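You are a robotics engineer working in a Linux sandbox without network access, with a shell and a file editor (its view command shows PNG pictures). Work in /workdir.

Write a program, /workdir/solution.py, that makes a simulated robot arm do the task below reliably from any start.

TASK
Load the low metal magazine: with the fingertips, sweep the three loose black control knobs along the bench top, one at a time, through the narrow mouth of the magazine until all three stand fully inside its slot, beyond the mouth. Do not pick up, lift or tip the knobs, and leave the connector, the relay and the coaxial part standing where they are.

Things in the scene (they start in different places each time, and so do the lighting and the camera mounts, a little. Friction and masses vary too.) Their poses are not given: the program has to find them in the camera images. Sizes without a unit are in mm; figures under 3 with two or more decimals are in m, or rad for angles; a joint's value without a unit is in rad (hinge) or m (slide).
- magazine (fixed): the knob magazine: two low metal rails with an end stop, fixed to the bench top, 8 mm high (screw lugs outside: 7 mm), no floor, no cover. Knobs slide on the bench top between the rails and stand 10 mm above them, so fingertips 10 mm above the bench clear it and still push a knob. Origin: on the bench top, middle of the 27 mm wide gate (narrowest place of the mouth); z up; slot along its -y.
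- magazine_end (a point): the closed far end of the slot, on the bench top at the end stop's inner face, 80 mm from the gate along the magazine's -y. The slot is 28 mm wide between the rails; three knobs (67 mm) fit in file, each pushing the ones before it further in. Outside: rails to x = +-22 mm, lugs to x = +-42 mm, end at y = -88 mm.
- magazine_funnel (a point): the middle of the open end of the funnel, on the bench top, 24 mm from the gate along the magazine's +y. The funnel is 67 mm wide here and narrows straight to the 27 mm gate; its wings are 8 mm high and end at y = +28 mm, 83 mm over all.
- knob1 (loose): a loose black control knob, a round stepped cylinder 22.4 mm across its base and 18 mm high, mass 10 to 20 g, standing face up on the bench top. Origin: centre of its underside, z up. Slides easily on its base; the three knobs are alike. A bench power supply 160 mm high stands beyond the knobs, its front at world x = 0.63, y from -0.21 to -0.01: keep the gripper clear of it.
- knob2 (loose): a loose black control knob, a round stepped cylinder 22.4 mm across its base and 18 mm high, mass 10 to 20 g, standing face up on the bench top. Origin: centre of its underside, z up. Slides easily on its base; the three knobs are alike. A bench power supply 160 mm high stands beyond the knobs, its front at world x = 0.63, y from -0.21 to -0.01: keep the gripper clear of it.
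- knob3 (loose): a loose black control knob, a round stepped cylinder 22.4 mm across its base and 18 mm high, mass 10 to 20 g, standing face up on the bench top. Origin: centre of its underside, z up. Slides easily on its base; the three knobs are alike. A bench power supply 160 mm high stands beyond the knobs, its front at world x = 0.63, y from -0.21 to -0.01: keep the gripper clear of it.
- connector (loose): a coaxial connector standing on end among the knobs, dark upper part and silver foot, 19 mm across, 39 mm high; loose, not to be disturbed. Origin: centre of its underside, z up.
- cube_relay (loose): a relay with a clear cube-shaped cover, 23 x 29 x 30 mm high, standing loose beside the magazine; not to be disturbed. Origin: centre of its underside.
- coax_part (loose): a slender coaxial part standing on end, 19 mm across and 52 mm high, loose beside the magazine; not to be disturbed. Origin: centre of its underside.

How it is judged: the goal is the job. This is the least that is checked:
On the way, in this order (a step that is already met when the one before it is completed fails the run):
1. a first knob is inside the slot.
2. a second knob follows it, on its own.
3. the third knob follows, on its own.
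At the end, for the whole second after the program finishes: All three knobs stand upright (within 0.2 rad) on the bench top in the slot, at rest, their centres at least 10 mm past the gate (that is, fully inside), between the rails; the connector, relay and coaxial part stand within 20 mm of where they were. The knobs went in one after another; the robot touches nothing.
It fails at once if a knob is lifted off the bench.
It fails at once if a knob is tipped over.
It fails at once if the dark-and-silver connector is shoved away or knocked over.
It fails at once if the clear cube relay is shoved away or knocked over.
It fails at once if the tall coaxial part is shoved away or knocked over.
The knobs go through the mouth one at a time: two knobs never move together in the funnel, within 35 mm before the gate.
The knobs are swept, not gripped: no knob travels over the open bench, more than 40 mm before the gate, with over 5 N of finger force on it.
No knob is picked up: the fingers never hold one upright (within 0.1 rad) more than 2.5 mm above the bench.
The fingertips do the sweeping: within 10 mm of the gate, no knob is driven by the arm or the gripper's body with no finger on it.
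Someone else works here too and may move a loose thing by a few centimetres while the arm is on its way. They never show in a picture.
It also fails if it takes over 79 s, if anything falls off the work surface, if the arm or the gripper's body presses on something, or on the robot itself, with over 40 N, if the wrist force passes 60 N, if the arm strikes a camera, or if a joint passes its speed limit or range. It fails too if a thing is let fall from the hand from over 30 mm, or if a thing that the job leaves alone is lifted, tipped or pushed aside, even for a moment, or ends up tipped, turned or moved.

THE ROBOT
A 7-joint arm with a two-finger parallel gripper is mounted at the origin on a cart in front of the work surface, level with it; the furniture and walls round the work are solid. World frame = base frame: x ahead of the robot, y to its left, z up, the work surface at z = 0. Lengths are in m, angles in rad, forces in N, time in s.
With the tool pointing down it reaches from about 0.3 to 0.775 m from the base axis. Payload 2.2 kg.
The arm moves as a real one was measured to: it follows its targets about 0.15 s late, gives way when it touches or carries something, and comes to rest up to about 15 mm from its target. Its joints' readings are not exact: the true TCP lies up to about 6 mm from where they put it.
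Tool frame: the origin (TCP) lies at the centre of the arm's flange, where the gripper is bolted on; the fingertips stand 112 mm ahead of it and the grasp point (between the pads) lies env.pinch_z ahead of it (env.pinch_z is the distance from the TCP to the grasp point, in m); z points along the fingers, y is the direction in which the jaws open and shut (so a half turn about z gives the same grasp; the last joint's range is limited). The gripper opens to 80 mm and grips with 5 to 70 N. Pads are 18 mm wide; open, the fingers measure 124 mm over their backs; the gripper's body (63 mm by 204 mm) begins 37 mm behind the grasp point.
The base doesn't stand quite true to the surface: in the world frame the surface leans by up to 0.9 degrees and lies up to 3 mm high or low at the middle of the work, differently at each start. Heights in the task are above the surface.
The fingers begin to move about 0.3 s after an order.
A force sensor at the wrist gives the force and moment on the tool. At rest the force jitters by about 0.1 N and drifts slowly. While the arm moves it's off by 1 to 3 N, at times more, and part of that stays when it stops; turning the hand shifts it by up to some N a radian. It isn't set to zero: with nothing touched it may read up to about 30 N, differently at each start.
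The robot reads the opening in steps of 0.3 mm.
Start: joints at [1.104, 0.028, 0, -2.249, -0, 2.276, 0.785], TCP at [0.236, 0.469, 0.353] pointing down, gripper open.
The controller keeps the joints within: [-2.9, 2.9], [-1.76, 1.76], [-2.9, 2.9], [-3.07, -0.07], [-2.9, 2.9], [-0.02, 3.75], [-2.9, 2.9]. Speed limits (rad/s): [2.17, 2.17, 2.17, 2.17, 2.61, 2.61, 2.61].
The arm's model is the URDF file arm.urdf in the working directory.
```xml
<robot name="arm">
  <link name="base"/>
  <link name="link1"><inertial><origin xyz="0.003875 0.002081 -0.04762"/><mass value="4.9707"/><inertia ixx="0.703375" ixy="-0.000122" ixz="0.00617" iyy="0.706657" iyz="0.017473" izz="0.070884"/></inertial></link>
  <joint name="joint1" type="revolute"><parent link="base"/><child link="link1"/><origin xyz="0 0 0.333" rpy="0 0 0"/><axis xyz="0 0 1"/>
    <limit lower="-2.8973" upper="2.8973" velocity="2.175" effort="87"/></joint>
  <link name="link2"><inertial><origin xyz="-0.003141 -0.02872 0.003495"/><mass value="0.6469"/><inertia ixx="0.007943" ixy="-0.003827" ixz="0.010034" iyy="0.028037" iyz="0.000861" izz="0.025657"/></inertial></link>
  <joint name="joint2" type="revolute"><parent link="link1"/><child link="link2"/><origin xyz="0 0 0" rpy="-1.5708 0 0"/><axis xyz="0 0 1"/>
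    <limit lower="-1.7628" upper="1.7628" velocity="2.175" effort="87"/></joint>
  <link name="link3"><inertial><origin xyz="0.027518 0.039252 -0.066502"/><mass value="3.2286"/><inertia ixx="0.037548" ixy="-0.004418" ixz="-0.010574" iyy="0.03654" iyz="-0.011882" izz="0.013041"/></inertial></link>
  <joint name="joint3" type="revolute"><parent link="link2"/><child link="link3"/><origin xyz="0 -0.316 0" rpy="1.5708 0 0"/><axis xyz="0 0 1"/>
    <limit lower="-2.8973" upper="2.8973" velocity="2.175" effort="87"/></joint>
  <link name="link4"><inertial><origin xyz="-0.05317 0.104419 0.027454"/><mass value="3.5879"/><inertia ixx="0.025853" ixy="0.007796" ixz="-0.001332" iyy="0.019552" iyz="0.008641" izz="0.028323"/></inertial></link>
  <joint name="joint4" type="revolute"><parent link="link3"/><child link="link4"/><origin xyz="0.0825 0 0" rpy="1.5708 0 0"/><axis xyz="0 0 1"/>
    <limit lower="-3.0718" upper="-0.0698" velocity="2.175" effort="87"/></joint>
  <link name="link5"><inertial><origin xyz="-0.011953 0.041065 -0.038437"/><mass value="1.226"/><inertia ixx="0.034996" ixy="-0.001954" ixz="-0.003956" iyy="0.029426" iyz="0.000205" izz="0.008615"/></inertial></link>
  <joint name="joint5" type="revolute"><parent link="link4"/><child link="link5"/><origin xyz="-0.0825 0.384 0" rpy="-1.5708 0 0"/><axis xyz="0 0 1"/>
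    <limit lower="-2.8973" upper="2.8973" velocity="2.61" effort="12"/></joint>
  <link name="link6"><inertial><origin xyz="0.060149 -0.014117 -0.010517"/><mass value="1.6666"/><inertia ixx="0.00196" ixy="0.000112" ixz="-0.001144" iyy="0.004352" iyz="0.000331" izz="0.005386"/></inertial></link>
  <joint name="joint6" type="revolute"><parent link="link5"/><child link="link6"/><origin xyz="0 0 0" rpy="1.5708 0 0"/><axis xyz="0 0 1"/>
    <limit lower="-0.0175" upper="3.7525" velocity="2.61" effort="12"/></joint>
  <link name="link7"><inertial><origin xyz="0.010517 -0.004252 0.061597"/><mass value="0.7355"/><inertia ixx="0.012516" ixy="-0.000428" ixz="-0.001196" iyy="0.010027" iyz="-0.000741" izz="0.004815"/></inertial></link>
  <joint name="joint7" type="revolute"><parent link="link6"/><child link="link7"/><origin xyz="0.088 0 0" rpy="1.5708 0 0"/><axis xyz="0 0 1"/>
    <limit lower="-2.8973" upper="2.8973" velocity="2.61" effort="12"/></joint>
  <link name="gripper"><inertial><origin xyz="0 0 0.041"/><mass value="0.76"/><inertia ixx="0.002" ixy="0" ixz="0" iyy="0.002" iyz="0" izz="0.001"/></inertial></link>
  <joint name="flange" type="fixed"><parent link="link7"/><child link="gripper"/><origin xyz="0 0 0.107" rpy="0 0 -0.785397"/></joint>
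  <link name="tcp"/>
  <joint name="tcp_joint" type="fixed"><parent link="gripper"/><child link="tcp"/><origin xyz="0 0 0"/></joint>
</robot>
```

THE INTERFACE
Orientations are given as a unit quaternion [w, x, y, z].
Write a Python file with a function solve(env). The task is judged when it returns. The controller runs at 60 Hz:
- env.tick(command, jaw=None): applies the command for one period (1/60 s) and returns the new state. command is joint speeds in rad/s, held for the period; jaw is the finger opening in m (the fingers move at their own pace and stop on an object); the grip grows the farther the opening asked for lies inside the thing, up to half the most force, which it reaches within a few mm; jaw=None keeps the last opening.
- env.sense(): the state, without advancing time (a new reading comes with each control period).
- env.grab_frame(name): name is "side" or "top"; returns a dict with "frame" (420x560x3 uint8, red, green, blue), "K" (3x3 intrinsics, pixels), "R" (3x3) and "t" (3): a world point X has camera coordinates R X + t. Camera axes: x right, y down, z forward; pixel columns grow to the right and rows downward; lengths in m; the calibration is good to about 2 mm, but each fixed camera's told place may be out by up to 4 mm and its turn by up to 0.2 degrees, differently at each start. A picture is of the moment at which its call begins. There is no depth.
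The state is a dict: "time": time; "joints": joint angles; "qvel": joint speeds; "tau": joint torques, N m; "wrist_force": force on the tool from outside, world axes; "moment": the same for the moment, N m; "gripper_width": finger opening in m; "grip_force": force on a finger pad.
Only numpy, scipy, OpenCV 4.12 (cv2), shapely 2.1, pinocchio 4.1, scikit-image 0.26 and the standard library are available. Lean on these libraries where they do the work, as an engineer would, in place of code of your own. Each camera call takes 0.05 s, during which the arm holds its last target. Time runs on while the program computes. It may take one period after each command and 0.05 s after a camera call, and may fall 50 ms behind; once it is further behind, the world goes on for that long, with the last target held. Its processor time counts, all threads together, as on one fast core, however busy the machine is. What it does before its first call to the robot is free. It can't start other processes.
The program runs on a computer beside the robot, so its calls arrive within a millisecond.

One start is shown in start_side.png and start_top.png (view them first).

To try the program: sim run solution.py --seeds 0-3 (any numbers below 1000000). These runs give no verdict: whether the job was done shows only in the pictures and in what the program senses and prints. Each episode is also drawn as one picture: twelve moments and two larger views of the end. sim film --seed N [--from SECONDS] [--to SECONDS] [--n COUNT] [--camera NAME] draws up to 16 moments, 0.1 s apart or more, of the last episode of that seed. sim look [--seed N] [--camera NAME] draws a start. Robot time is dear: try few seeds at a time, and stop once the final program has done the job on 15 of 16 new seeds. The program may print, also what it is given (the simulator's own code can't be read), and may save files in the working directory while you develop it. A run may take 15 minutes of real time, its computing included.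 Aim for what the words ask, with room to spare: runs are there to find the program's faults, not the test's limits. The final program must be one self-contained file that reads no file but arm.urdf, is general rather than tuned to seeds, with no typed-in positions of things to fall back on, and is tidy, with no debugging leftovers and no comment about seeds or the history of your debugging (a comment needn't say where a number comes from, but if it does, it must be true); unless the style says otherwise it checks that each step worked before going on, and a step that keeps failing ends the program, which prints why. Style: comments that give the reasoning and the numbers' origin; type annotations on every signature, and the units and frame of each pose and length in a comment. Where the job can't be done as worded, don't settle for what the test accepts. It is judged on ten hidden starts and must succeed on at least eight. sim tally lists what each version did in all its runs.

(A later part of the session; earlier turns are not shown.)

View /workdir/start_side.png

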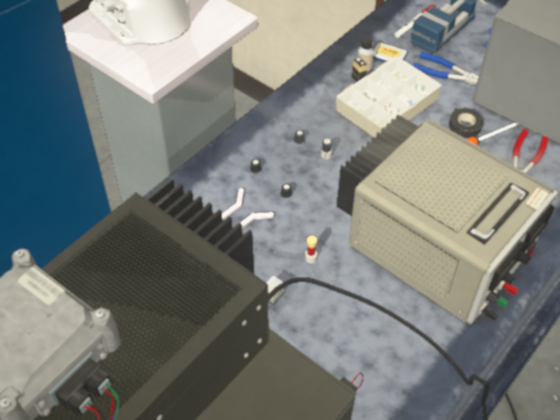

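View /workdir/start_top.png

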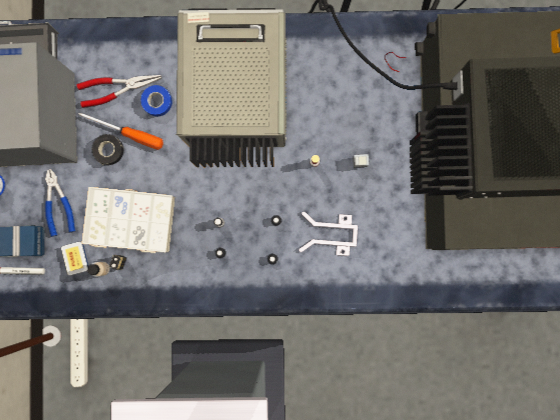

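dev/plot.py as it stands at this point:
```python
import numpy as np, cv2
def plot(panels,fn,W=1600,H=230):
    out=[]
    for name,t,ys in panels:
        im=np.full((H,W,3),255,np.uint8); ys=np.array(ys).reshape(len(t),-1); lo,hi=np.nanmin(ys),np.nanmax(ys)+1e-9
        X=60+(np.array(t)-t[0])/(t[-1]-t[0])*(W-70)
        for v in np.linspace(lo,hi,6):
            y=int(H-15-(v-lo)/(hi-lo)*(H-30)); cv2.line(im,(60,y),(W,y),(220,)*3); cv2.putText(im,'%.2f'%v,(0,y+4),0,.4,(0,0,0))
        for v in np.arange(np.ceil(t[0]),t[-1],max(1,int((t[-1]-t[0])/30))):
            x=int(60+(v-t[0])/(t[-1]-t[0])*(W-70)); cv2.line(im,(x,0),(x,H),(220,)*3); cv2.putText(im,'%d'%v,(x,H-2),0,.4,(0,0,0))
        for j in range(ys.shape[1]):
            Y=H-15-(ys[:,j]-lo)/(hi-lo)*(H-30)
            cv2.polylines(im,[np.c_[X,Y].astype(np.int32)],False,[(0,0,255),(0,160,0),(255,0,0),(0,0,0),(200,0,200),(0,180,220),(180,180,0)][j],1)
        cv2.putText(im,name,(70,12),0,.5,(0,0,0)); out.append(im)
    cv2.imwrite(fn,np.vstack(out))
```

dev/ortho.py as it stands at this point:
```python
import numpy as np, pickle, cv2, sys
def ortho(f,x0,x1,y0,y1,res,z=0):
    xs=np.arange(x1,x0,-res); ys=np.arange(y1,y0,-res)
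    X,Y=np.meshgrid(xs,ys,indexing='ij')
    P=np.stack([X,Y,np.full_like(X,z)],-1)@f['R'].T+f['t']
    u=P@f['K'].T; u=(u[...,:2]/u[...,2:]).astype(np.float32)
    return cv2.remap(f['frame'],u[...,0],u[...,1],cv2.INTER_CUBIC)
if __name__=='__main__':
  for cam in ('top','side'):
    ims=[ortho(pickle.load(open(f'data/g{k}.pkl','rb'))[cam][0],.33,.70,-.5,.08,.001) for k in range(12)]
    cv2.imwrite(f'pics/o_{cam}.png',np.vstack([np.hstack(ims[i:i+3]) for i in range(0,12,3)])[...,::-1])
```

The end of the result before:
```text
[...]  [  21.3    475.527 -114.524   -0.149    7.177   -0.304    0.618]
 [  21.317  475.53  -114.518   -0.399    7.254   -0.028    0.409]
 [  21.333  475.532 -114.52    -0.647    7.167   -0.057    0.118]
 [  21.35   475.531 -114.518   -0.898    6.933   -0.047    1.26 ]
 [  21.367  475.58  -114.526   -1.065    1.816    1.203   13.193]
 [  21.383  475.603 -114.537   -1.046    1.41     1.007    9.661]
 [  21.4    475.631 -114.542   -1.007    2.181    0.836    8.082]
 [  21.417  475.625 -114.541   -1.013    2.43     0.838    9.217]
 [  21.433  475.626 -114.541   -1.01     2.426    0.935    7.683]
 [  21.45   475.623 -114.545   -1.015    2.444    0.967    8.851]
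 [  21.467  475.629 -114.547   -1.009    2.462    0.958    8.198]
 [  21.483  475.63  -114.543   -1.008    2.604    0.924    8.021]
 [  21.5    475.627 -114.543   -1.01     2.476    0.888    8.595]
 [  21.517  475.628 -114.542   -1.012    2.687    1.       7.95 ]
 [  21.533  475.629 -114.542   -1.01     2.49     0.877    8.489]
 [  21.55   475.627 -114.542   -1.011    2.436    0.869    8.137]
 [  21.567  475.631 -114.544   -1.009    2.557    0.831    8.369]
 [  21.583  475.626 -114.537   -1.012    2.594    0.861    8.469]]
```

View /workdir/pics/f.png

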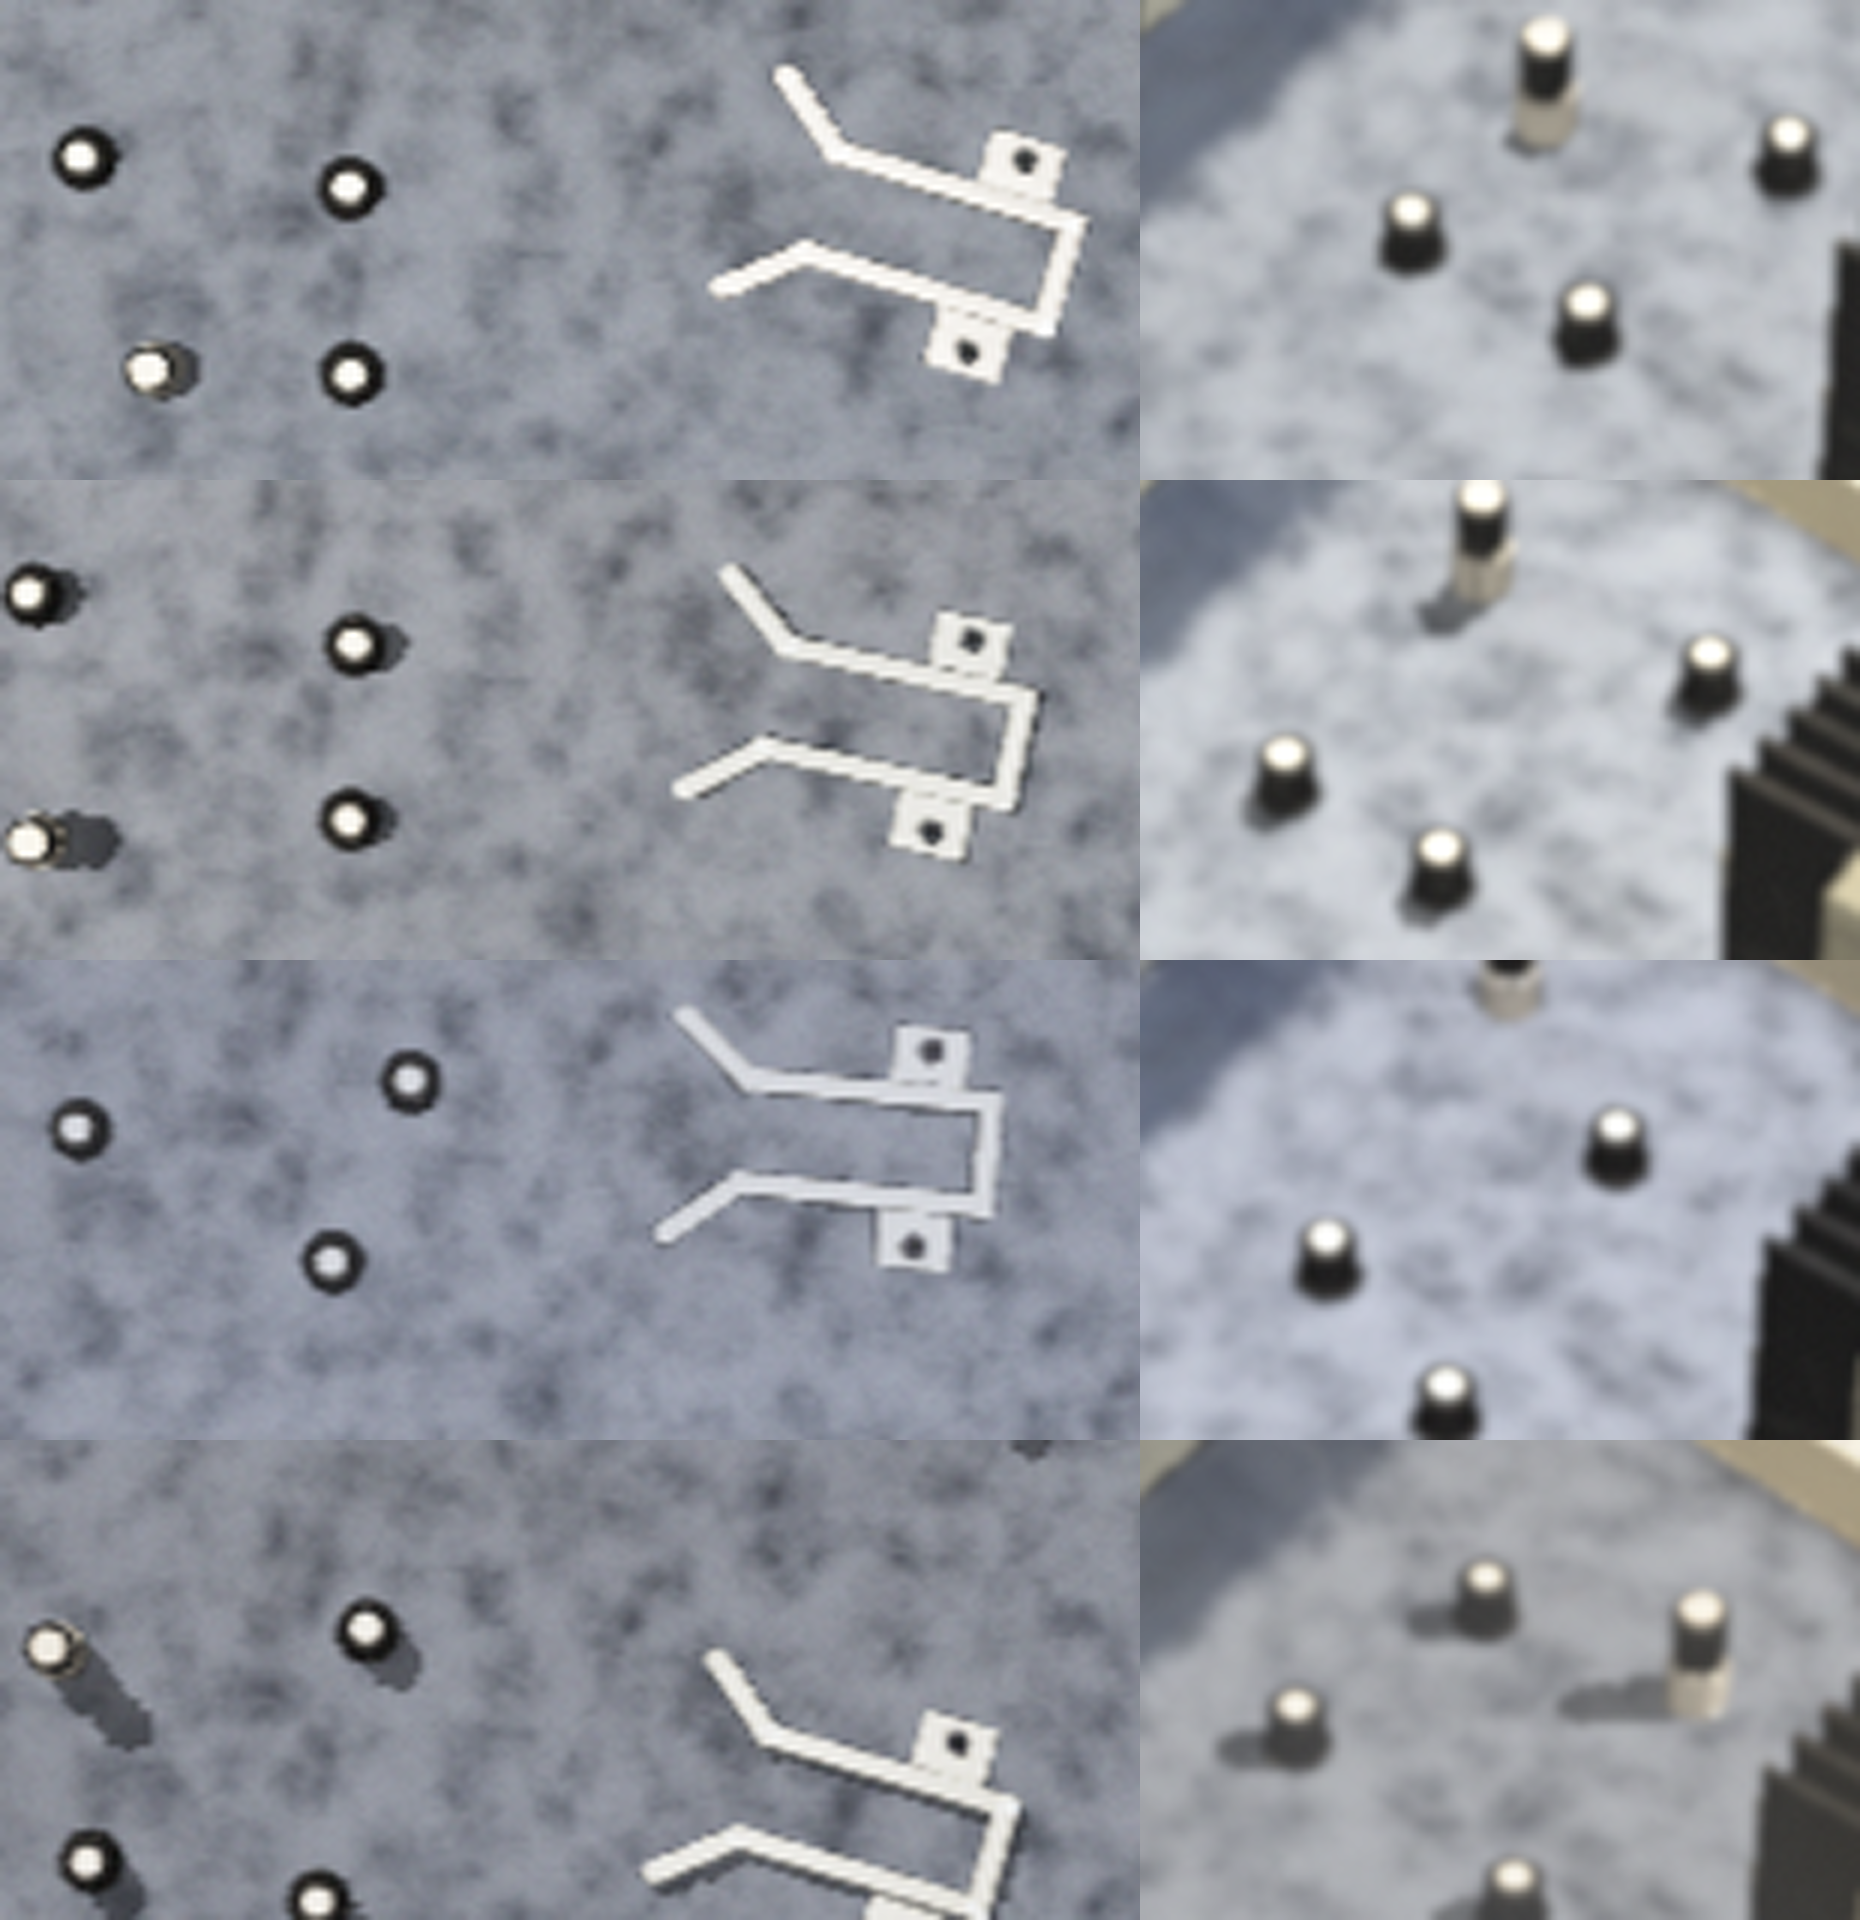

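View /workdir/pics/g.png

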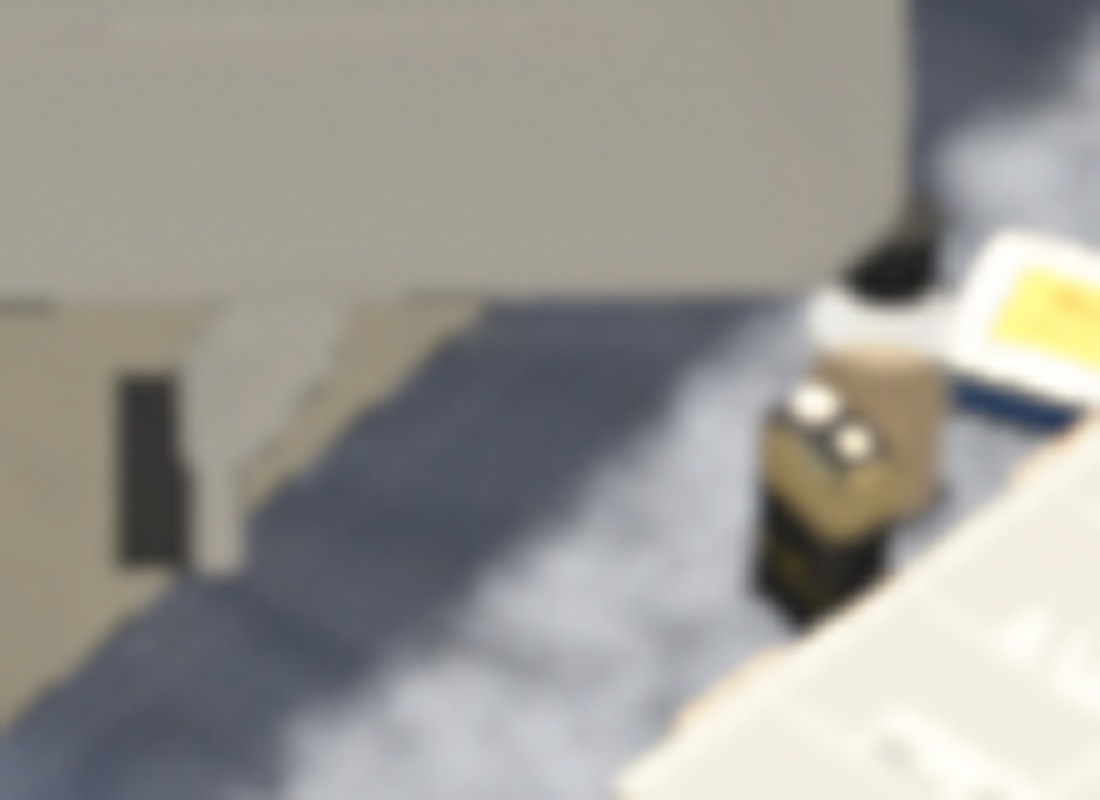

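```bash
cd /workdir; cat > dev/sur.py <<'E'
import numpy as np, pinocchio as pin, collections
class Sur:
    pinch_z=.1034
    def __init__(s,P=None,q0=None,fs=1):
        s.m=pin.buildModelFromUrdf('arm.urdf'); s.d=s.m.createData(); s.f=s.m.getFrameId('tcp')
        s.P=P or dict(Kq=[40,30,50,25,35,25,10.],Kx=[750]*3+[15]*3,Dq=[4,6,5,5,3,2,1.],Dx=[37]*3+[2]*3,fr=[.83,1.15,.9,.9,.9,.9,.5],b=[-.05,.8,-.1,0,0,-.08,-.04],dl=4,arm=.1)
        s.q=np.array(q0 if q0 is not None else [1.104,.031,0,-2.248,0,2.276,.785]); s.v=np.zeros(7); s.qt=s.q.copy(); s.t=0; s.fs=fs
        s.h=collections.deque([s.qt.copy()]*int(round(s.P['dl']*4)+1),int(round(s.P['dl']*4)+1)); s.w=.08
    def sense(s): return dict(time=s.t,joints=s.q.copy(),qvel=s.v.copy(),wrist_force=np.zeros(3),gripper_width=s.w)
    def tick(s,c,jaw=None):
        P=s.P; h=1/240
        if jaw is not None: s.w=jaw
        J=pin.computeFrameJacobian(s.m,s.d,s.q,s.f,pin.LOCAL_WORLD_ALIGNED); M=pin.crba(s.m,s.d,s.q); M=np.triu(M)+np.triu(M,1).T+np.eye(7)*P['arm']
        K=np.diag(P['Kq'])+J.T@np.diag(P['Kx'])@J; D=np.diag(P['Dq'])+J.T@np.diag(P['Dx'])@J; fr=np.array(P['fr'])*s.fs
        for _ in range(4):
            s.qt=s.qt+np.array(c)*h; s.h.append(s.qt)
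            tau=K@(s.h[0]-s.q)+P['b']; v=s.v
            for it in range(4):
                v=np.linalg.solve(M+h*(D+np.diag(fr/np.maximum(abs(v),1e-3))),M@s.v+h*tau)
            s.v=v; s.q=s.q+h*v
        s.t+=1/60; return s.sense()
    def grab_frame(s,n):
        for _ in range(3): s.tick(np.zeros(7))
if __name__=='__main__':
    import pickle,sys; sys.path.insert(0,'dev'); from plot import *
    from scipy.optimize import least_squares
    np.set_printoptions(precision=3,suppress=True,linewidth=150)
    log,fr=pickle.load(open('data/exp1.pkl','rb')); g=lambda k:np.array([l[k] for l in log]); t=g('time'); q=g('joints'); qt=g('qt')
    def run(P):
        e=Sur(P,q[0]); out=[]
        for i in range(len(t)):
            while e.t<t[i]-1/60-1e-4: e.tick(np.zeros(7))
            out.append(e.tick((qt[i]-e.qt)*60)['joints'])
        return np.array(out)
    P=Sur().P; ok=(t<21.3)|(t>23.2)
    for dl in (2.5,3,3.5,4): P['dl']=dl; print(dl,((run(P)-q)[ok]*1e3).std(0))
    P['dl']=3.5; o=run(P)
    plot([('real',t,1e3*(q-qt).clip(-.05,.05)),('sur',t,1e3*(o-qt).clip(-.05,.05)),('diff',t,1e3*(o-q))],'pics/p.png',H=350)
E
OMP_NUM_THREADS=1 python3 dev/sur.py
```

View /workdir/pics/p.png

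```text
2.5 [ 9.642  7.366  4.548  8.824  1.235  5.575 13.323]
3 [8.261 6.066 4.555 7.22  1.235 4.508 9.869]
3.5 [6.94  4.798 4.562 5.67  1.235 3.548 6.586]
4 [5.722 3.601 4.569 4.235 1.235 2.805 3.933]
```

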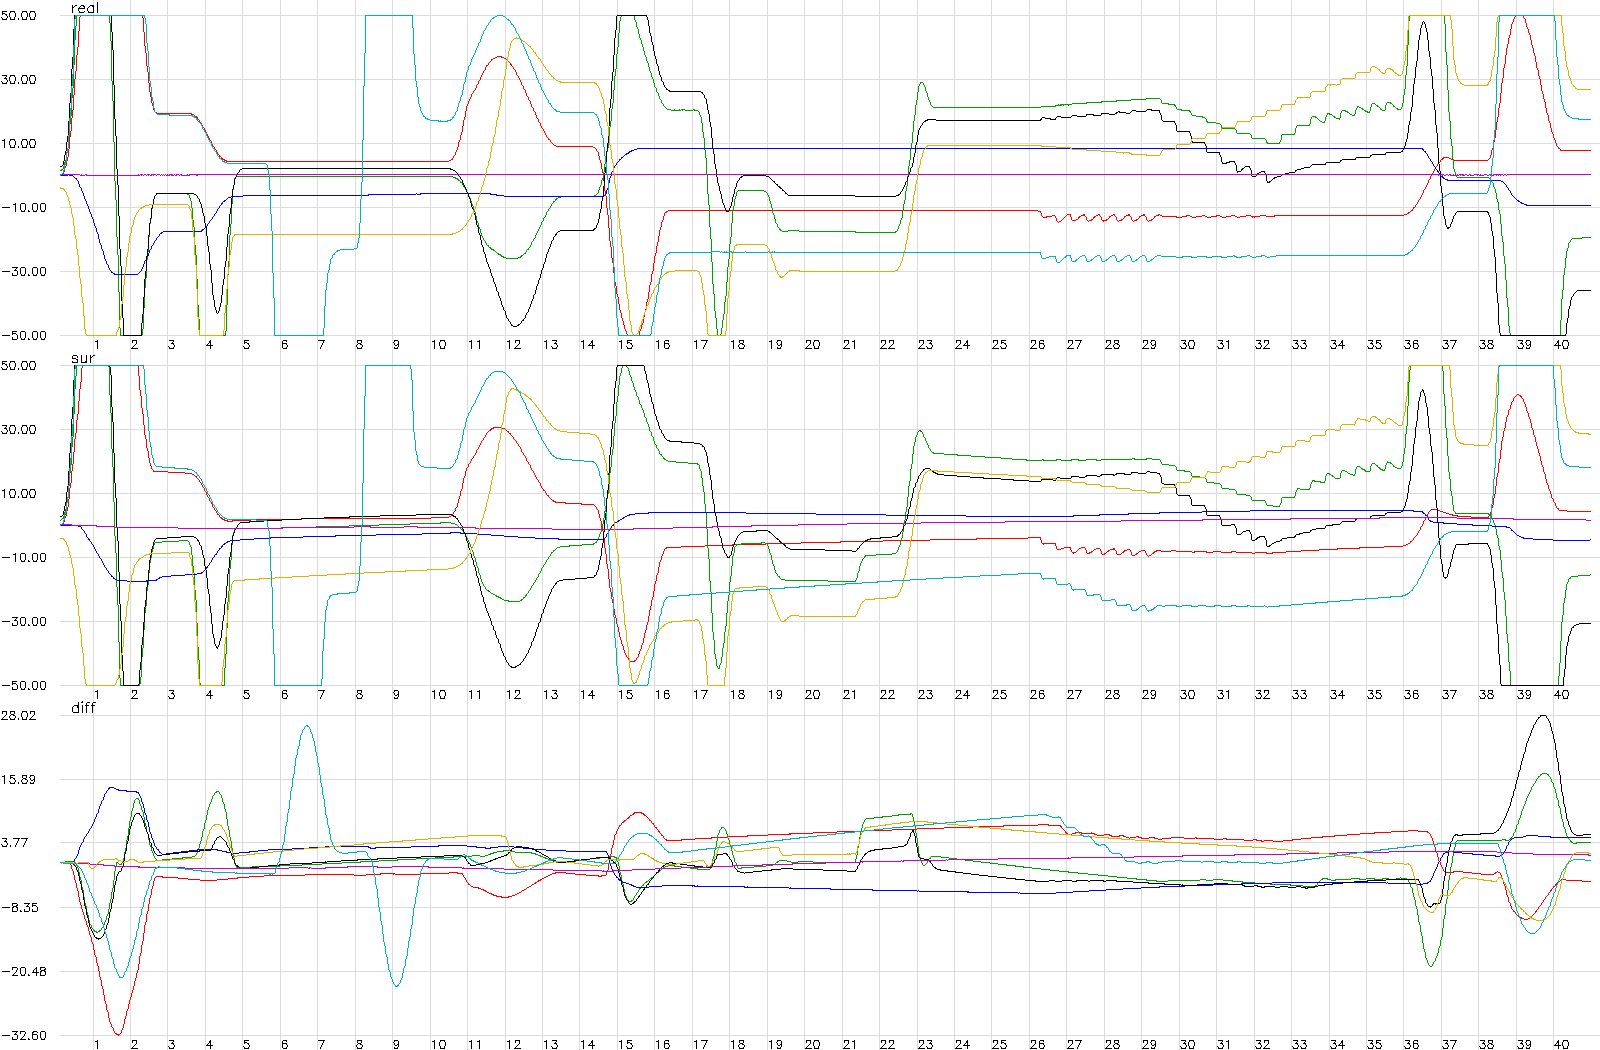

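```bash
cd /workdir; sed -i 's/np.maximum(abs(v),1e-3)/np.maximum(abs(v),1e-4)/; s/range(4):\n                v=/X/; s/for it in range(4)/for it in range(8)/; s/v=s.v$/v=s.v+1e-3*np.where(s.v>=0,1,-1)/' dev/sur.py
cat > dev/fit.py <<'E'
import pickle,sys; sys.path.insert(0,'dev'); from sur import *
from scipy.optimize import least_squares
np.set_printoptions(precision=3,suppress=True,linewidth=150)
log,fr=pickle.load(open('data/exp1.pkl','rb')); g=lambda k:np.array([l[k] for l in log]); t=g('time'); q=g('joints'); qt=g('qt')
def run(P):
    e=Sur(P,q[0]); out=[]
    for i in range(len(t)):
        while e.t<t[i]-1/60-1e-4: e.tick(np.zeros(7))
        out.append(e.tick((qt[i]-e.qt)*60)['joints'])
    return np.array(out)
P0=Sur().P; ok=(t<21.3)|(t>23.2)
def mk(x):
    P=dict(P0,dl=float(sys.argv[1])); e=np.exp(x)
    P['Kq']=P0['Kq']*e[:7]; P['Dq']=P0['Dq']*e[7:14]; P['fr']=P0['fr']*e[14:21]; P['Kx']=P0['Kx']*np.repeat(e[21:23],3); P['Dx']=P0['Dx']*np.repeat(e[23:25],3); P['b']=P0['b']+x[25:32]; return P
def res(x): return np.r_[((run(mk(x))-q)[ok][::4]*1e3).ravel(),x*15]
x=np.zeros(32)
for it in range(3):
    r=res(x); J=np.array([(res(x+.03*e)-r)/.03 for e in np.eye(32)]).T; x=x-np.linalg.lstsq(J,r,rcond=None)[0]
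print(sys.argv[1],res(x).std(),{k:np.round(v,2).tolist() for k,v in mk(x).items()})
E
for d in 4 4.5 5; do OMP_NUM_THREADS=1 python3 dev/fit.py $d & done; wait
```

```bash
cd /workdir; cat > dev/a3.py <<'E'
import pickle,sys,cv2,numpy as np; sys.path.insert(0,'dev')
from ortho import ortho
ims=[]
for k in (1,4,6):
    D=pickle.load(open(f'data/g{k}.pkl','rb')); f=D['top'][0]
    print('noise',(D['top'][0]['frame'].astype(float)-D['top'][1]['frame']).std()/1.414,(D['side'][0]['frame'].astype(float)-D['side'][1]['frame']).std()/1.414)
# magazine average in its own frame
from scipy.optimize import minimize
from scipy.ndimage import map_coordinates
def samp(f,P):
    u=(P@f['R'].T+f['t'])@f['K'].T; u=u[...,:2]/u[...,2:]
    return map_coordinates(f['frame'].astype(float).mean(2),[u[...,1],u[...,0]],order=1)
def W(p,L):
    c,s=np.cos(p[2]),np.sin(p[2]); return np.stack([p[0]+c*L[...,0]-s*L[...,1],p[1]+s*L[...,0]+c*L[...,1],np.full(L.shape[:-1],.008)],-1)
L=np.array([(s*.018,y) for s in(-1,1) for y in np.linspace(-.084,0,20)]+[(x,-.084) for x in np.linspace(-.018,.018,8)]+[(s*(.0166+.02*u),-.0026+.024*u) for s in(-1,1) for u in np.linspace(0,1,10)])
acc=0
for k in range(12):
    f=pickle.load(open(f'data/g{k}.pkl','rb'))['top'][0]
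    G=np.array(np.meshgrid(np.arange(.45,.56,.003),np.arange(-.33,-.24,.003),np.arange(-.4,.4,.05))).reshape(3,-1).T
    sc=samp(f,np.array([W(p,L) for p in G])).mean(1); p=G[sc.argmax()]
    p=minimize(lambda d:-samp(f,W(p+d*[1e-3,1e-3,.02],L)).mean(),np.zeros(3),method='Powell').x*[1e-3,1e-3,.02]+p
    print(k,p.round(4))
    X,Y=np.meshgrid(np.arange(-50,50.01,.125)*1e-3,np.arange(40,-100,-.125)*1e-3)
    acc=acc+samp(f,W(p,np.stack([X,Y],-1)))/12
im=cv2.cvtColor(acc.astype(np.uint8),cv2.COLOR_GRAY2BGR)
for x in range(0,801,80): cv2.line(im,(x,0),(x,1120),(0,0,255))
for y in range(0,1121,80): cv2.line(im,(0,y),(800,y),(0,0,255))
cv2.imwrite('pics/f.png',im)
E
python3 dev/a3.py
```

View /workdir/pics/f.png

```text
5 1.722026771116412 {'Kq': [23.2, 13.01, 70.16, 30.93, 35.03, 26.3, 26.95], 'Kx': [849.53, 849.53, 849.53, 23.32, 23.32, 23.32], 'Dq': [3.93, 5.12, 6.32, 5.99, 3.0, 1.57, 2.15], 'Dx': [28.9, 28.9, 28.9, 3.12, 3.12, 3.12], 'fr': [0.84, 1.17, 0.93, 0.99, 1.03, 1.15, 1.05], 'b': [-0.02, 0.85, -0.15, -0.0, -0.07, -0.14, -0.15], 'dl': 5.0, 'arm': 0.1}
4 1.6097022882660825 {'Kq': [25.89, 14.88, 59.52, 27.3, 35.06, 23.54, 19.1], 'Kx': [704.51, 704.51, 704.51, 18.31, 18.31, 18.31], 'Dq': [4.28, 4.67, 5.65, 5.85, 3.0, 1.74, 1.82], 'Dx': [35.3, 35.3, 35.3, 2.68, 2.68, 2.68], 'fr': [0.79, 1.08, 0.83, 0.83, 0.93, 0.99, 0.77], 'b': [-0.03, 0.71, -0.14, 0.02, -0.05, -0.11, -0.11], 'dl': 4.0, 'arm': 0.1}
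4.5 1.6521470549084556 {'Kq': [23.07, 14.03, 65.44, 29.21, 35.05, 24.84, 22.8], 'Kx': [772.21, 772.21, 772.21, 20.9, 20.9, 20.9], 'Dq': [3.99, 4.88, 6.22, 5.95, 3.0, 1.66, 2.0], 'Dx': [32.28, 32.28, 32.28, 2.92, 2.92, 2.92], 'fr': [0.8, 1.13, 0.87, 0.9, 0.97, 1.06, 0.91], 'b': [-0.03, 0.78, -0.15, 0.01, -0.04, -0.12, -0.13], 'dl': 4.5, 'arm': 0.1}
```

```text
noise 1.4792668197900034 0.5786831778477197
noise 1.4776221916292127 0.5536492727818476
noise 1.5192000504051741 0.5879152079578425
0 [ 0.5119 -0.3023 -0.2971]
1 [ 0.4985 -0.258   0.2797]
2 [ 0.52   -0.2705 -0.1345]
3 [ 0.4702 -0.3081  0.0515]
4 [ 0.486  -0.2996 -0.2485]
5 [ 0.5265 -0.2875 -0.2599]
6 [ 0.5038 -0.3009 -0.0767]
7 [ 0.4865 -0.261   0.1698]
8 [ 0.5104 -0.2653 -0.1697]
9 [ 0.5311 -0.3007  0.1594]
10 [ 0.5321 -0.305  -0.2189]
11 [ 0.4685 -0.2903 -0.2871]
```

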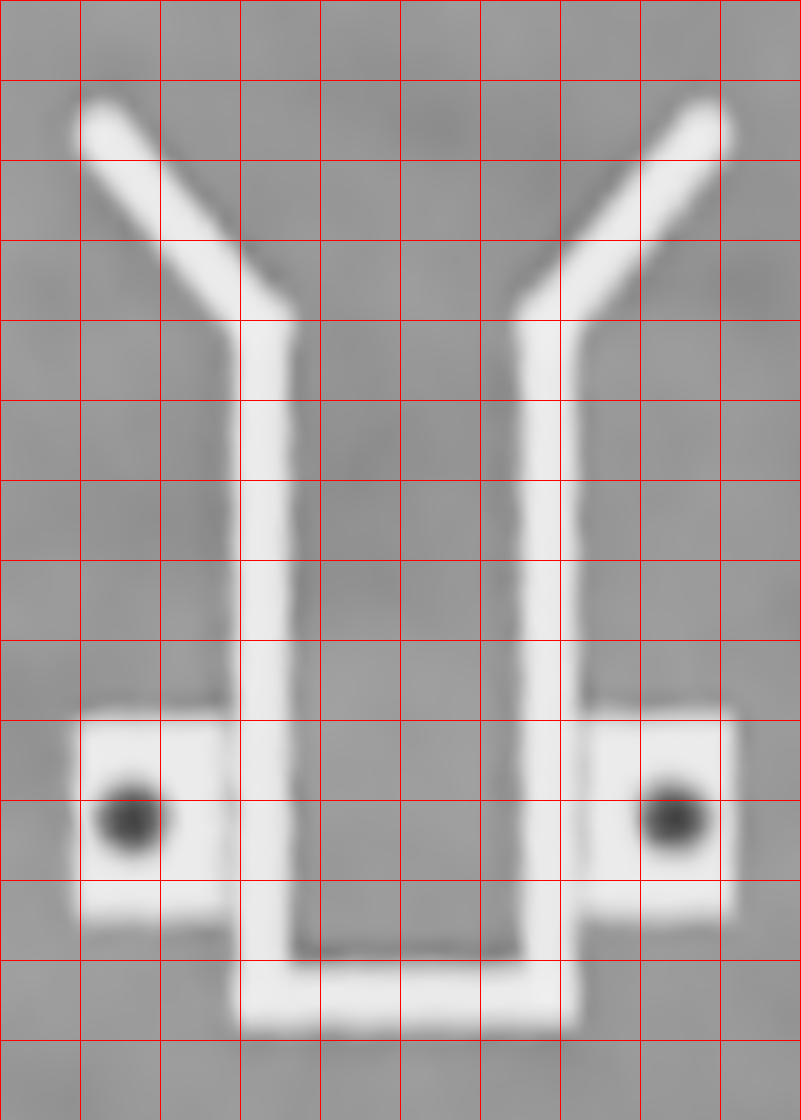

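```bash
cd /workdir; mkdir -p src; cat > src/0head.py <<'E'
"""Sweep three knobs, one at a time, into the magazine with the fingertips.

The jaws stay a little open, so the two fingertips form a notch (the cradle) in which a knob
centres itself while it is pushed. The gate leaves only 2.3 mm on each side of a knob, less than
the error of the cameras or of the arm, so both are first tied to the bench:
  * three touches give the bench's plane as the arm's joints report it;
  * the side camera sights the fingertips, which is good enough to catch a knob in the cradle;
  * the first knob is left before the funnel and measured from above. That gives the offset
    between the arm and the camera that measured the magazine, at the place where it matters.

Units are m, rad, s and N. Two frames are used, both with the world's axes:
  arm frame  the world as the joint readings give it;
  map frame  the world as the top camera gives it, with heights taken from the bench top.
A hand pose is (x, y, z, heading): the point midway between the fingertips, and the direction
about z in which the cradle faces.
"""
from __future__ import annotations

import itertools
from collections import deque
from dataclasses import dataclass
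from typing import Any, Callable, Iterator

import cv2
import numpy as np
import pinocchio as pin
import shapely
from scipy.ndimage import map_coordinates
from scipy.optimize import minimize
from skimage.feature import peak_local_max

Array = np.ndarray
Frame = dict[str, Array]  # a picture with its calibration, as env.grab_frame returns it

cv2.setNumThreads(1)


class Failure(Exception):
    """A step did not work and cannot be made good; the message says why."""


def unit(angle: float) -> Array:
    """Horizontal unit vector at `angle` (rad) from the x axis."""
    return np.array([np.cos(angle), np.sin(angle)])


def turn(angle: float) -> Array:
    """2 x 2 rotation by `angle` (rad)."""
    return np.column_stack([unit(angle), unit(angle + np.pi / 2)])


E
cat > src/1arm.py <<'E'
# ------------------------------------------------------------------------------------------ arm

DT = 1 / 60
TIP_AHEAD = 0.112  # m from the TCP to the fingertips, along the tool's z
GAP = 0.010        # m between the pads: a notch that the knob's 16 mm body cannot slip through
# The gripper's body overhangs the fingers by 102 mm and would pass only 5 mm above the coaxial
# part. Rolling the hand by 3 degrees lifts that end by 5 mm more; the other end still passes
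# 12 mm above the connector.
ROLL = np.radians(3.0)

# The servo behaves as joint springs plus a spring at the TCP, with dry friction in the joints.
# The figures were fitted to a logged motion of this arm. Uncompensated, friction alone leaves
# the fingertips 5 mm off, more than they clear the rails by.
SERVO_DELAY = 4                                                   # control periods
JOINT_STIFFNESS = np.diag([26.0, 15, 60, 27, 35, 24, 19])         # N m/rad
JOINT_DAMPING = np.diag([4.3, 4.7, 5.7, 5.9, 3.0, 1.7, 1.8])      # N m s/rad
TOOL_STIFFNESS = np.diag([705.0, 705, 705, 18, 18, 18])           # N/m and N m/rad
TOOL_DAMPING = np.diag([35.0, 35, 35, 2.7, 2.7, 2.7])             # N s/m and N m s/rad
JOINT_FRICTION = np.array([0.79, 1.08, 0.83, 0.83, 0.93, 0.99, 0.77])  # N m
JOINT_BIAS = np.array([-0.03, 0.71, -0.14, 0.02, -0.05, -0.11, -0.11])  # N m
TRIM_RATE = np.array([4.0, 4, 4, 1.5, 1.5, 1.5])  # 1/s, integral gains on position and attitude
MAX_JOINT_SPEED = 1.8                             # rad/s, under the lowest limit of 2.17


def ramp(duration: float) -> Array:
    """Progress 0..1 of a minimum-jerk motion of `duration` s, one value per control period."""
    u = np.linspace(0, 1, max(int(duration / DT), 2) + 1)[1:]
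    return u ** 3 * (10 - 15 * u + 6 * u ** 2)


def cruise(length: float, speed: float, blend: float = 0.3) -> Array:
    """Progress 0..1 over `length` m at `speed` m/s, with `blend` s to speed up and to stop."""
    rates = np.convolve(np.ones(max(int(length / speed / DT), 1)), np.hanning(int(blend / DT) + 2))
    return np.cumsum(rates) / rates.sum()


def between(start: Array, end: Array, progress: Array) -> Array:
    """Poses on the straight line from `start` to `end`, in their frame."""
    return start + np.outer(progress, end - start)


class Arm:
    """Makes the fingertips follow hand poses given in the arm frame."""

    def __init__(self, env: Any) -> None:
        self.env = env
        self.model = pin.buildModelFromUrdf("arm.urdf")
        self.data = self.model.createData()
        self.tcp = self.model.getFrameId("tcp")
        self.state = env.sense()
        self.target = self.state["joints"].copy()     # rad, the servo's joint target
        self.wanted = deque([self.target.copy()] * (SERVO_DELAY + 2), SERVO_DELAY + 2)  # rad
        self.trim = np.zeros(6)                       # m and rad, arm frame: integrated error
        self.roll = 0.0                               # rad, eased in to ROLL
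        self.pose = self.measured()                   # the last hand pose asked for

    def fingertips(self, joints: Array) -> tuple[Array, Array]:
        """Position (m) and rotation matrix of the fingertips in the arm frame."""
        pin.framesForwardKinematics(self.model, self.data, joints)
        tcp = self.data.oMf[self.tcp]
        return tcp.translation + TIP_AHEAD * tcp.rotation[:, 2], tcp.rotation.copy()

    def measured(self) -> Array:
        """The hand pose that the joints report. The cradle faces along the tool's -x."""
        tip, rotation = self.fingertips(self.state["joints"])
        return np.append(tip, np.arctan2(rotation[0, 0], -rotation[1, 0]) % (2 * np.pi) - 1.5 * np.pi)

    def _jacobian(self, joints: Array) -> Array:
        return pin.computeFrameJacobian(self.model, self.data, joints, self.tcp, pin.LOCAL_WORLD_ALIGNED)

    def _joint_step(self, joints: Array, twist: Array) -> Array:
        """Joint change (rad) for a small fingertip motion (m, rad, arm frame); joint 3 rests."""
        lever = TIP_AHEAD * self.fingertips(joints)[1][:, 2]
        at_tcp = np.append(twist[:3] - np.cross(twist[3:], lever), twist[3:])
        return np.insert(np.linalg.solve(np.delete(self._jacobian(joints), 2, 1), at_tcp), 2, 0.0)

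    def _error(self, tip: Array, rotation: Array, joints: Array) -> Array:
        """Twist (m, rad, arm frame) that takes the fingertips at `joints` to (tip, rotation)."""
        tip_now, rotation_now = self.fingertips(joints)
        return np.append(tip - tip_now, pin.log3(rotation @ rotation_now.T))

    def step(self, pose: Array) -> None:
        """Spend one control period heading for `pose`."""
        self.roll = min(self.roll + 0.05 * DT, ROLL)
        rotation = pin.rpy.rpyToMatrix(np.pi - self.roll, 0.0, pose[3] + np.pi)
        joints = self.wanted[-1]
        for _ in range(2):
            joints = joints + self._joint_step(joints, self._error(pose[:3], rotation, joints))
        speed = (joints - self.wanted[-1]) / DT
        acceleration = (joints - 2 * self.wanted[-1] + self.wanted[-2]) / DT ** 2
        due = self.wanted[-SERVO_DELAY - 1]  # where the arm should be by now
        self.trim += TRIM_RATE * DT * self._error(*self.fingertips(due), self.state["joints"])
        self.trim = np.clip(self.trim, -0.02, 0.02)
        self.wanted.append(joints)

        # Stretch the servo's springs by just the torque that the motion takes.
        jacobian = self._jacobian(joints)
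        torque = (pin.crba(self.model, self.data, joints) @ np.clip(acceleration, -6, 6)
                  + (JOINT_DAMPING + jacobian.T @ TOOL_DAMPING @ jacobian) @ speed
                  + FS * JOINT_FRICTION * np.tanh((speed + LAM * (due - self.state["joints"])) / EPS) - JOINT_BIAS)
        stretch = np.linalg.solve(JOINT_STIFFNESS + jacobian.T @ TOOL_STIFFNESS @ jacobian, torque)
        command = (joints + stretch + self._joint_step(joints, self.trim) - self.target) / DT
        command /= max(1.0, np.abs(command).max() / MAX_JOINT_SPEED)
        self.state = self.env.tick(command, GAP)
        self.target += command * DT
        self.pose = np.array(pose)

    def hold(self, duration: float) -> None:
        """Stay at the last pose for `duration` s."""
        for _ in range(round(duration / DT)):
            self.step(self.pose)

    def follow(self, poses: Array, max_force: float = 15.0) -> bool:
        """Run through `poses`; stop and return False if the force changes by `max_force` N."""
        before = self.state["wrist_force"]
        for pose in poses:
            self.step(pose)
            if np.linalg.norm(self.state["wrist_force"] - before) > max_force:
                self.hold(0.1)
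                return False
        return True


E
cat > dev/tune.py <<'E'
import sys; sys.path.insert(0,'dev'); from sur import *; from plot import *
exec(open('src/0head.py').read().replace('from __future__ import annotations','')+open('src/1arm.py').read())
np.set_printoptions(precision=2,suppress=True,linewidth=150)
P4={'Kq': [25.89, 14.88, 59.52, 27.3, 35.06, 23.54, 19.1], 'Kx': [704.51]*3+[18.31]*3, 'Dq': [4.28, 4.67, 5.65, 5.85, 3.0, 1.74, 1.82], 'Dx': [35.3]*3+[2.68]*3, 'fr': [0.79, 1.08, 0.83, 0.83, 0.93, 0.99, 0.77], 'b': [-0.03, 0.71, -0.14, 0.02, -0.05, -0.11, -0.11], 'dl': 4.0, 'arm': 0.1}
def run(P,fs,pl=False):
    e=Sur(P,fs=fs); a=Arm(e); L=[]; st=a.step; ph=[0]
    def step(p): st(p); L.append(np.r_[e.t,p,a.measured(),ph[0],abs(e.v).max()])
    a.step=step; h=-np.pi/2
    def go(p,pr,k=0): ph[0]=k; a.follow(between(a.pose,np.array(p),pr)); a.hold(.15)
    go([.45,.04,.135,h],ramp(2.2)); go([.53,-.03,.135,h-1.4],ramp(1.2)); go([.53,-.03,.011,h-1.4],ramp(1.0))
    go([.49,-.04,.011,h-1.4],cruise(.04,.06),1); go([.48,-.025,.011,h],ramp(1.),1); go([.47,-.24,.011,h],cruise(.21,.07),1); go([.475,-.24,.011,h-.3],ramp(.5),1);go([.445,-.34,.011,h-.3],cruise(.1,.04),2)
    go([.445,-.34,.135,h-.3],ramp(.8)); go([.45,.04,.135,h],ramp(1.5));go([.43,-.13,.135,h+.7],ramp(1.0)); go([.43,-.13,.011,h+.7],ramp(1.0));go([.51,-.24,.011,h+.7],cruise(.13,.07),1);go([.52,-.235,.011,h+.2],ramp(.6),1);go([.54,-.32,.011,h+.2],cruise(.09,.04),2)
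    L=np.array(L); err=(L[4:,5:9]-L[:-4,1:5])*1e3; k=L[4:,9]
    if pl: plot([('x',L[:,0],L[:,1:4]),('err',L[4:,0],err[:,:3].clip(-4,4)),('yaw',L[4:,0],err[:,3]),('v',L[:,0],L[:,10])],'pics/p.png')
    return np.r_[abs(err[k==1,:3]).max(0),abs(err[k==2,:3]).max(0)]
if __name__=='__main__':
  for FS,LAM,EPS in [(1,0,.005),(.9,0,.005),(.9,2,.005),(.9,5,.01),(.9,5,.005),(.9,3,.01),(.8,10,.01),(.9,10,.02)]:
    print(FS,LAM,EPS,*[run(P,fs) for P,fs in((P4,1),(P4,.75),(P4,1.3),(None,1))])
  FS,LAM,EPS=.9,2,.005; run(P4,1,True)
E
OMP_NUM_THREADS=1 python3 dev/tune.py
```

View /workdir/pics/p.png

```text
1 0 0.005 [3.75 3.62 4.51 1.81 4.01 1.19] [5.02 2.75 5.05 3.73 2.4  2.51] [2.91 5.16 4.01 2.56 3.67 2.9 ] [2.87 2.79 1.69 2.28 4.2  0.71]
0.9 0 0.005 [3.16 3.97 3.69 1.65 4.25 2.29] [4.56 3.05 5.17 3.39 2.48 1.29] [3.38 5.11 7.03 2.05 2.69 1.63] [2.81 2.91 2.46 1.84 4.1  0.25]
0.9 2 0.005 [3.16 4.27 2.1  1.03 1.37 1.22] [3.2  3.1  3.16 1.03 1.15 0.57] [3.47 5.42 3.41 1.58 2.7  1.13] [3.31 3.   2.2  1.12 1.31 0.29]
0.9 5 0.01 [3.32 4.35 1.81 0.94 1.25 1.14] [3.28 3.05 3.57 0.67 1.02 0.47] [3.6  5.45 2.9  1.79 2.64 1.19] [3.33 2.73 2.4  0.82 1.35 0.59]
0.9 5 0.005 [3.37 4.45 1.98 0.79 1.08 0.68] [3.19 3.2  3.67 0.73 1.03 0.36] [3.57 5.45 2.9  1.79 2.65 1.05] [3.28 3.09 2.34 0.9  1.05 0.34]
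0.9 3 0.01 [3.22 4.32 2.21 1.11 1.44 1.52] [3.18 3.04 3.09 0.98 1.12 0.69] [3.5  5.36 3.33 1.67 2.65 1.39] [3.32 2.77 2.37 0.81 1.38 0.44]
0.8 10 0.01 [3.49 4.9  2.05 1.21 1.59 1.11] [3.2  3.53 3.56 0.6  0.8  0.69] [4.09 5.85 3.09 2.07 3.04 2.13] [3.57 2.86 2.3  0.96 1.45 0.67]
0.9 10 0.02 [3.39 4.36 2.46 0.91 1.36 0.96] [3.25 2.86 4.35 0.54 1.19 0.83] [3.92 5.91 2.83 1.79 2.61 1.46] [3.39 2.11 2.48 1.02 1.17 0.79]
```

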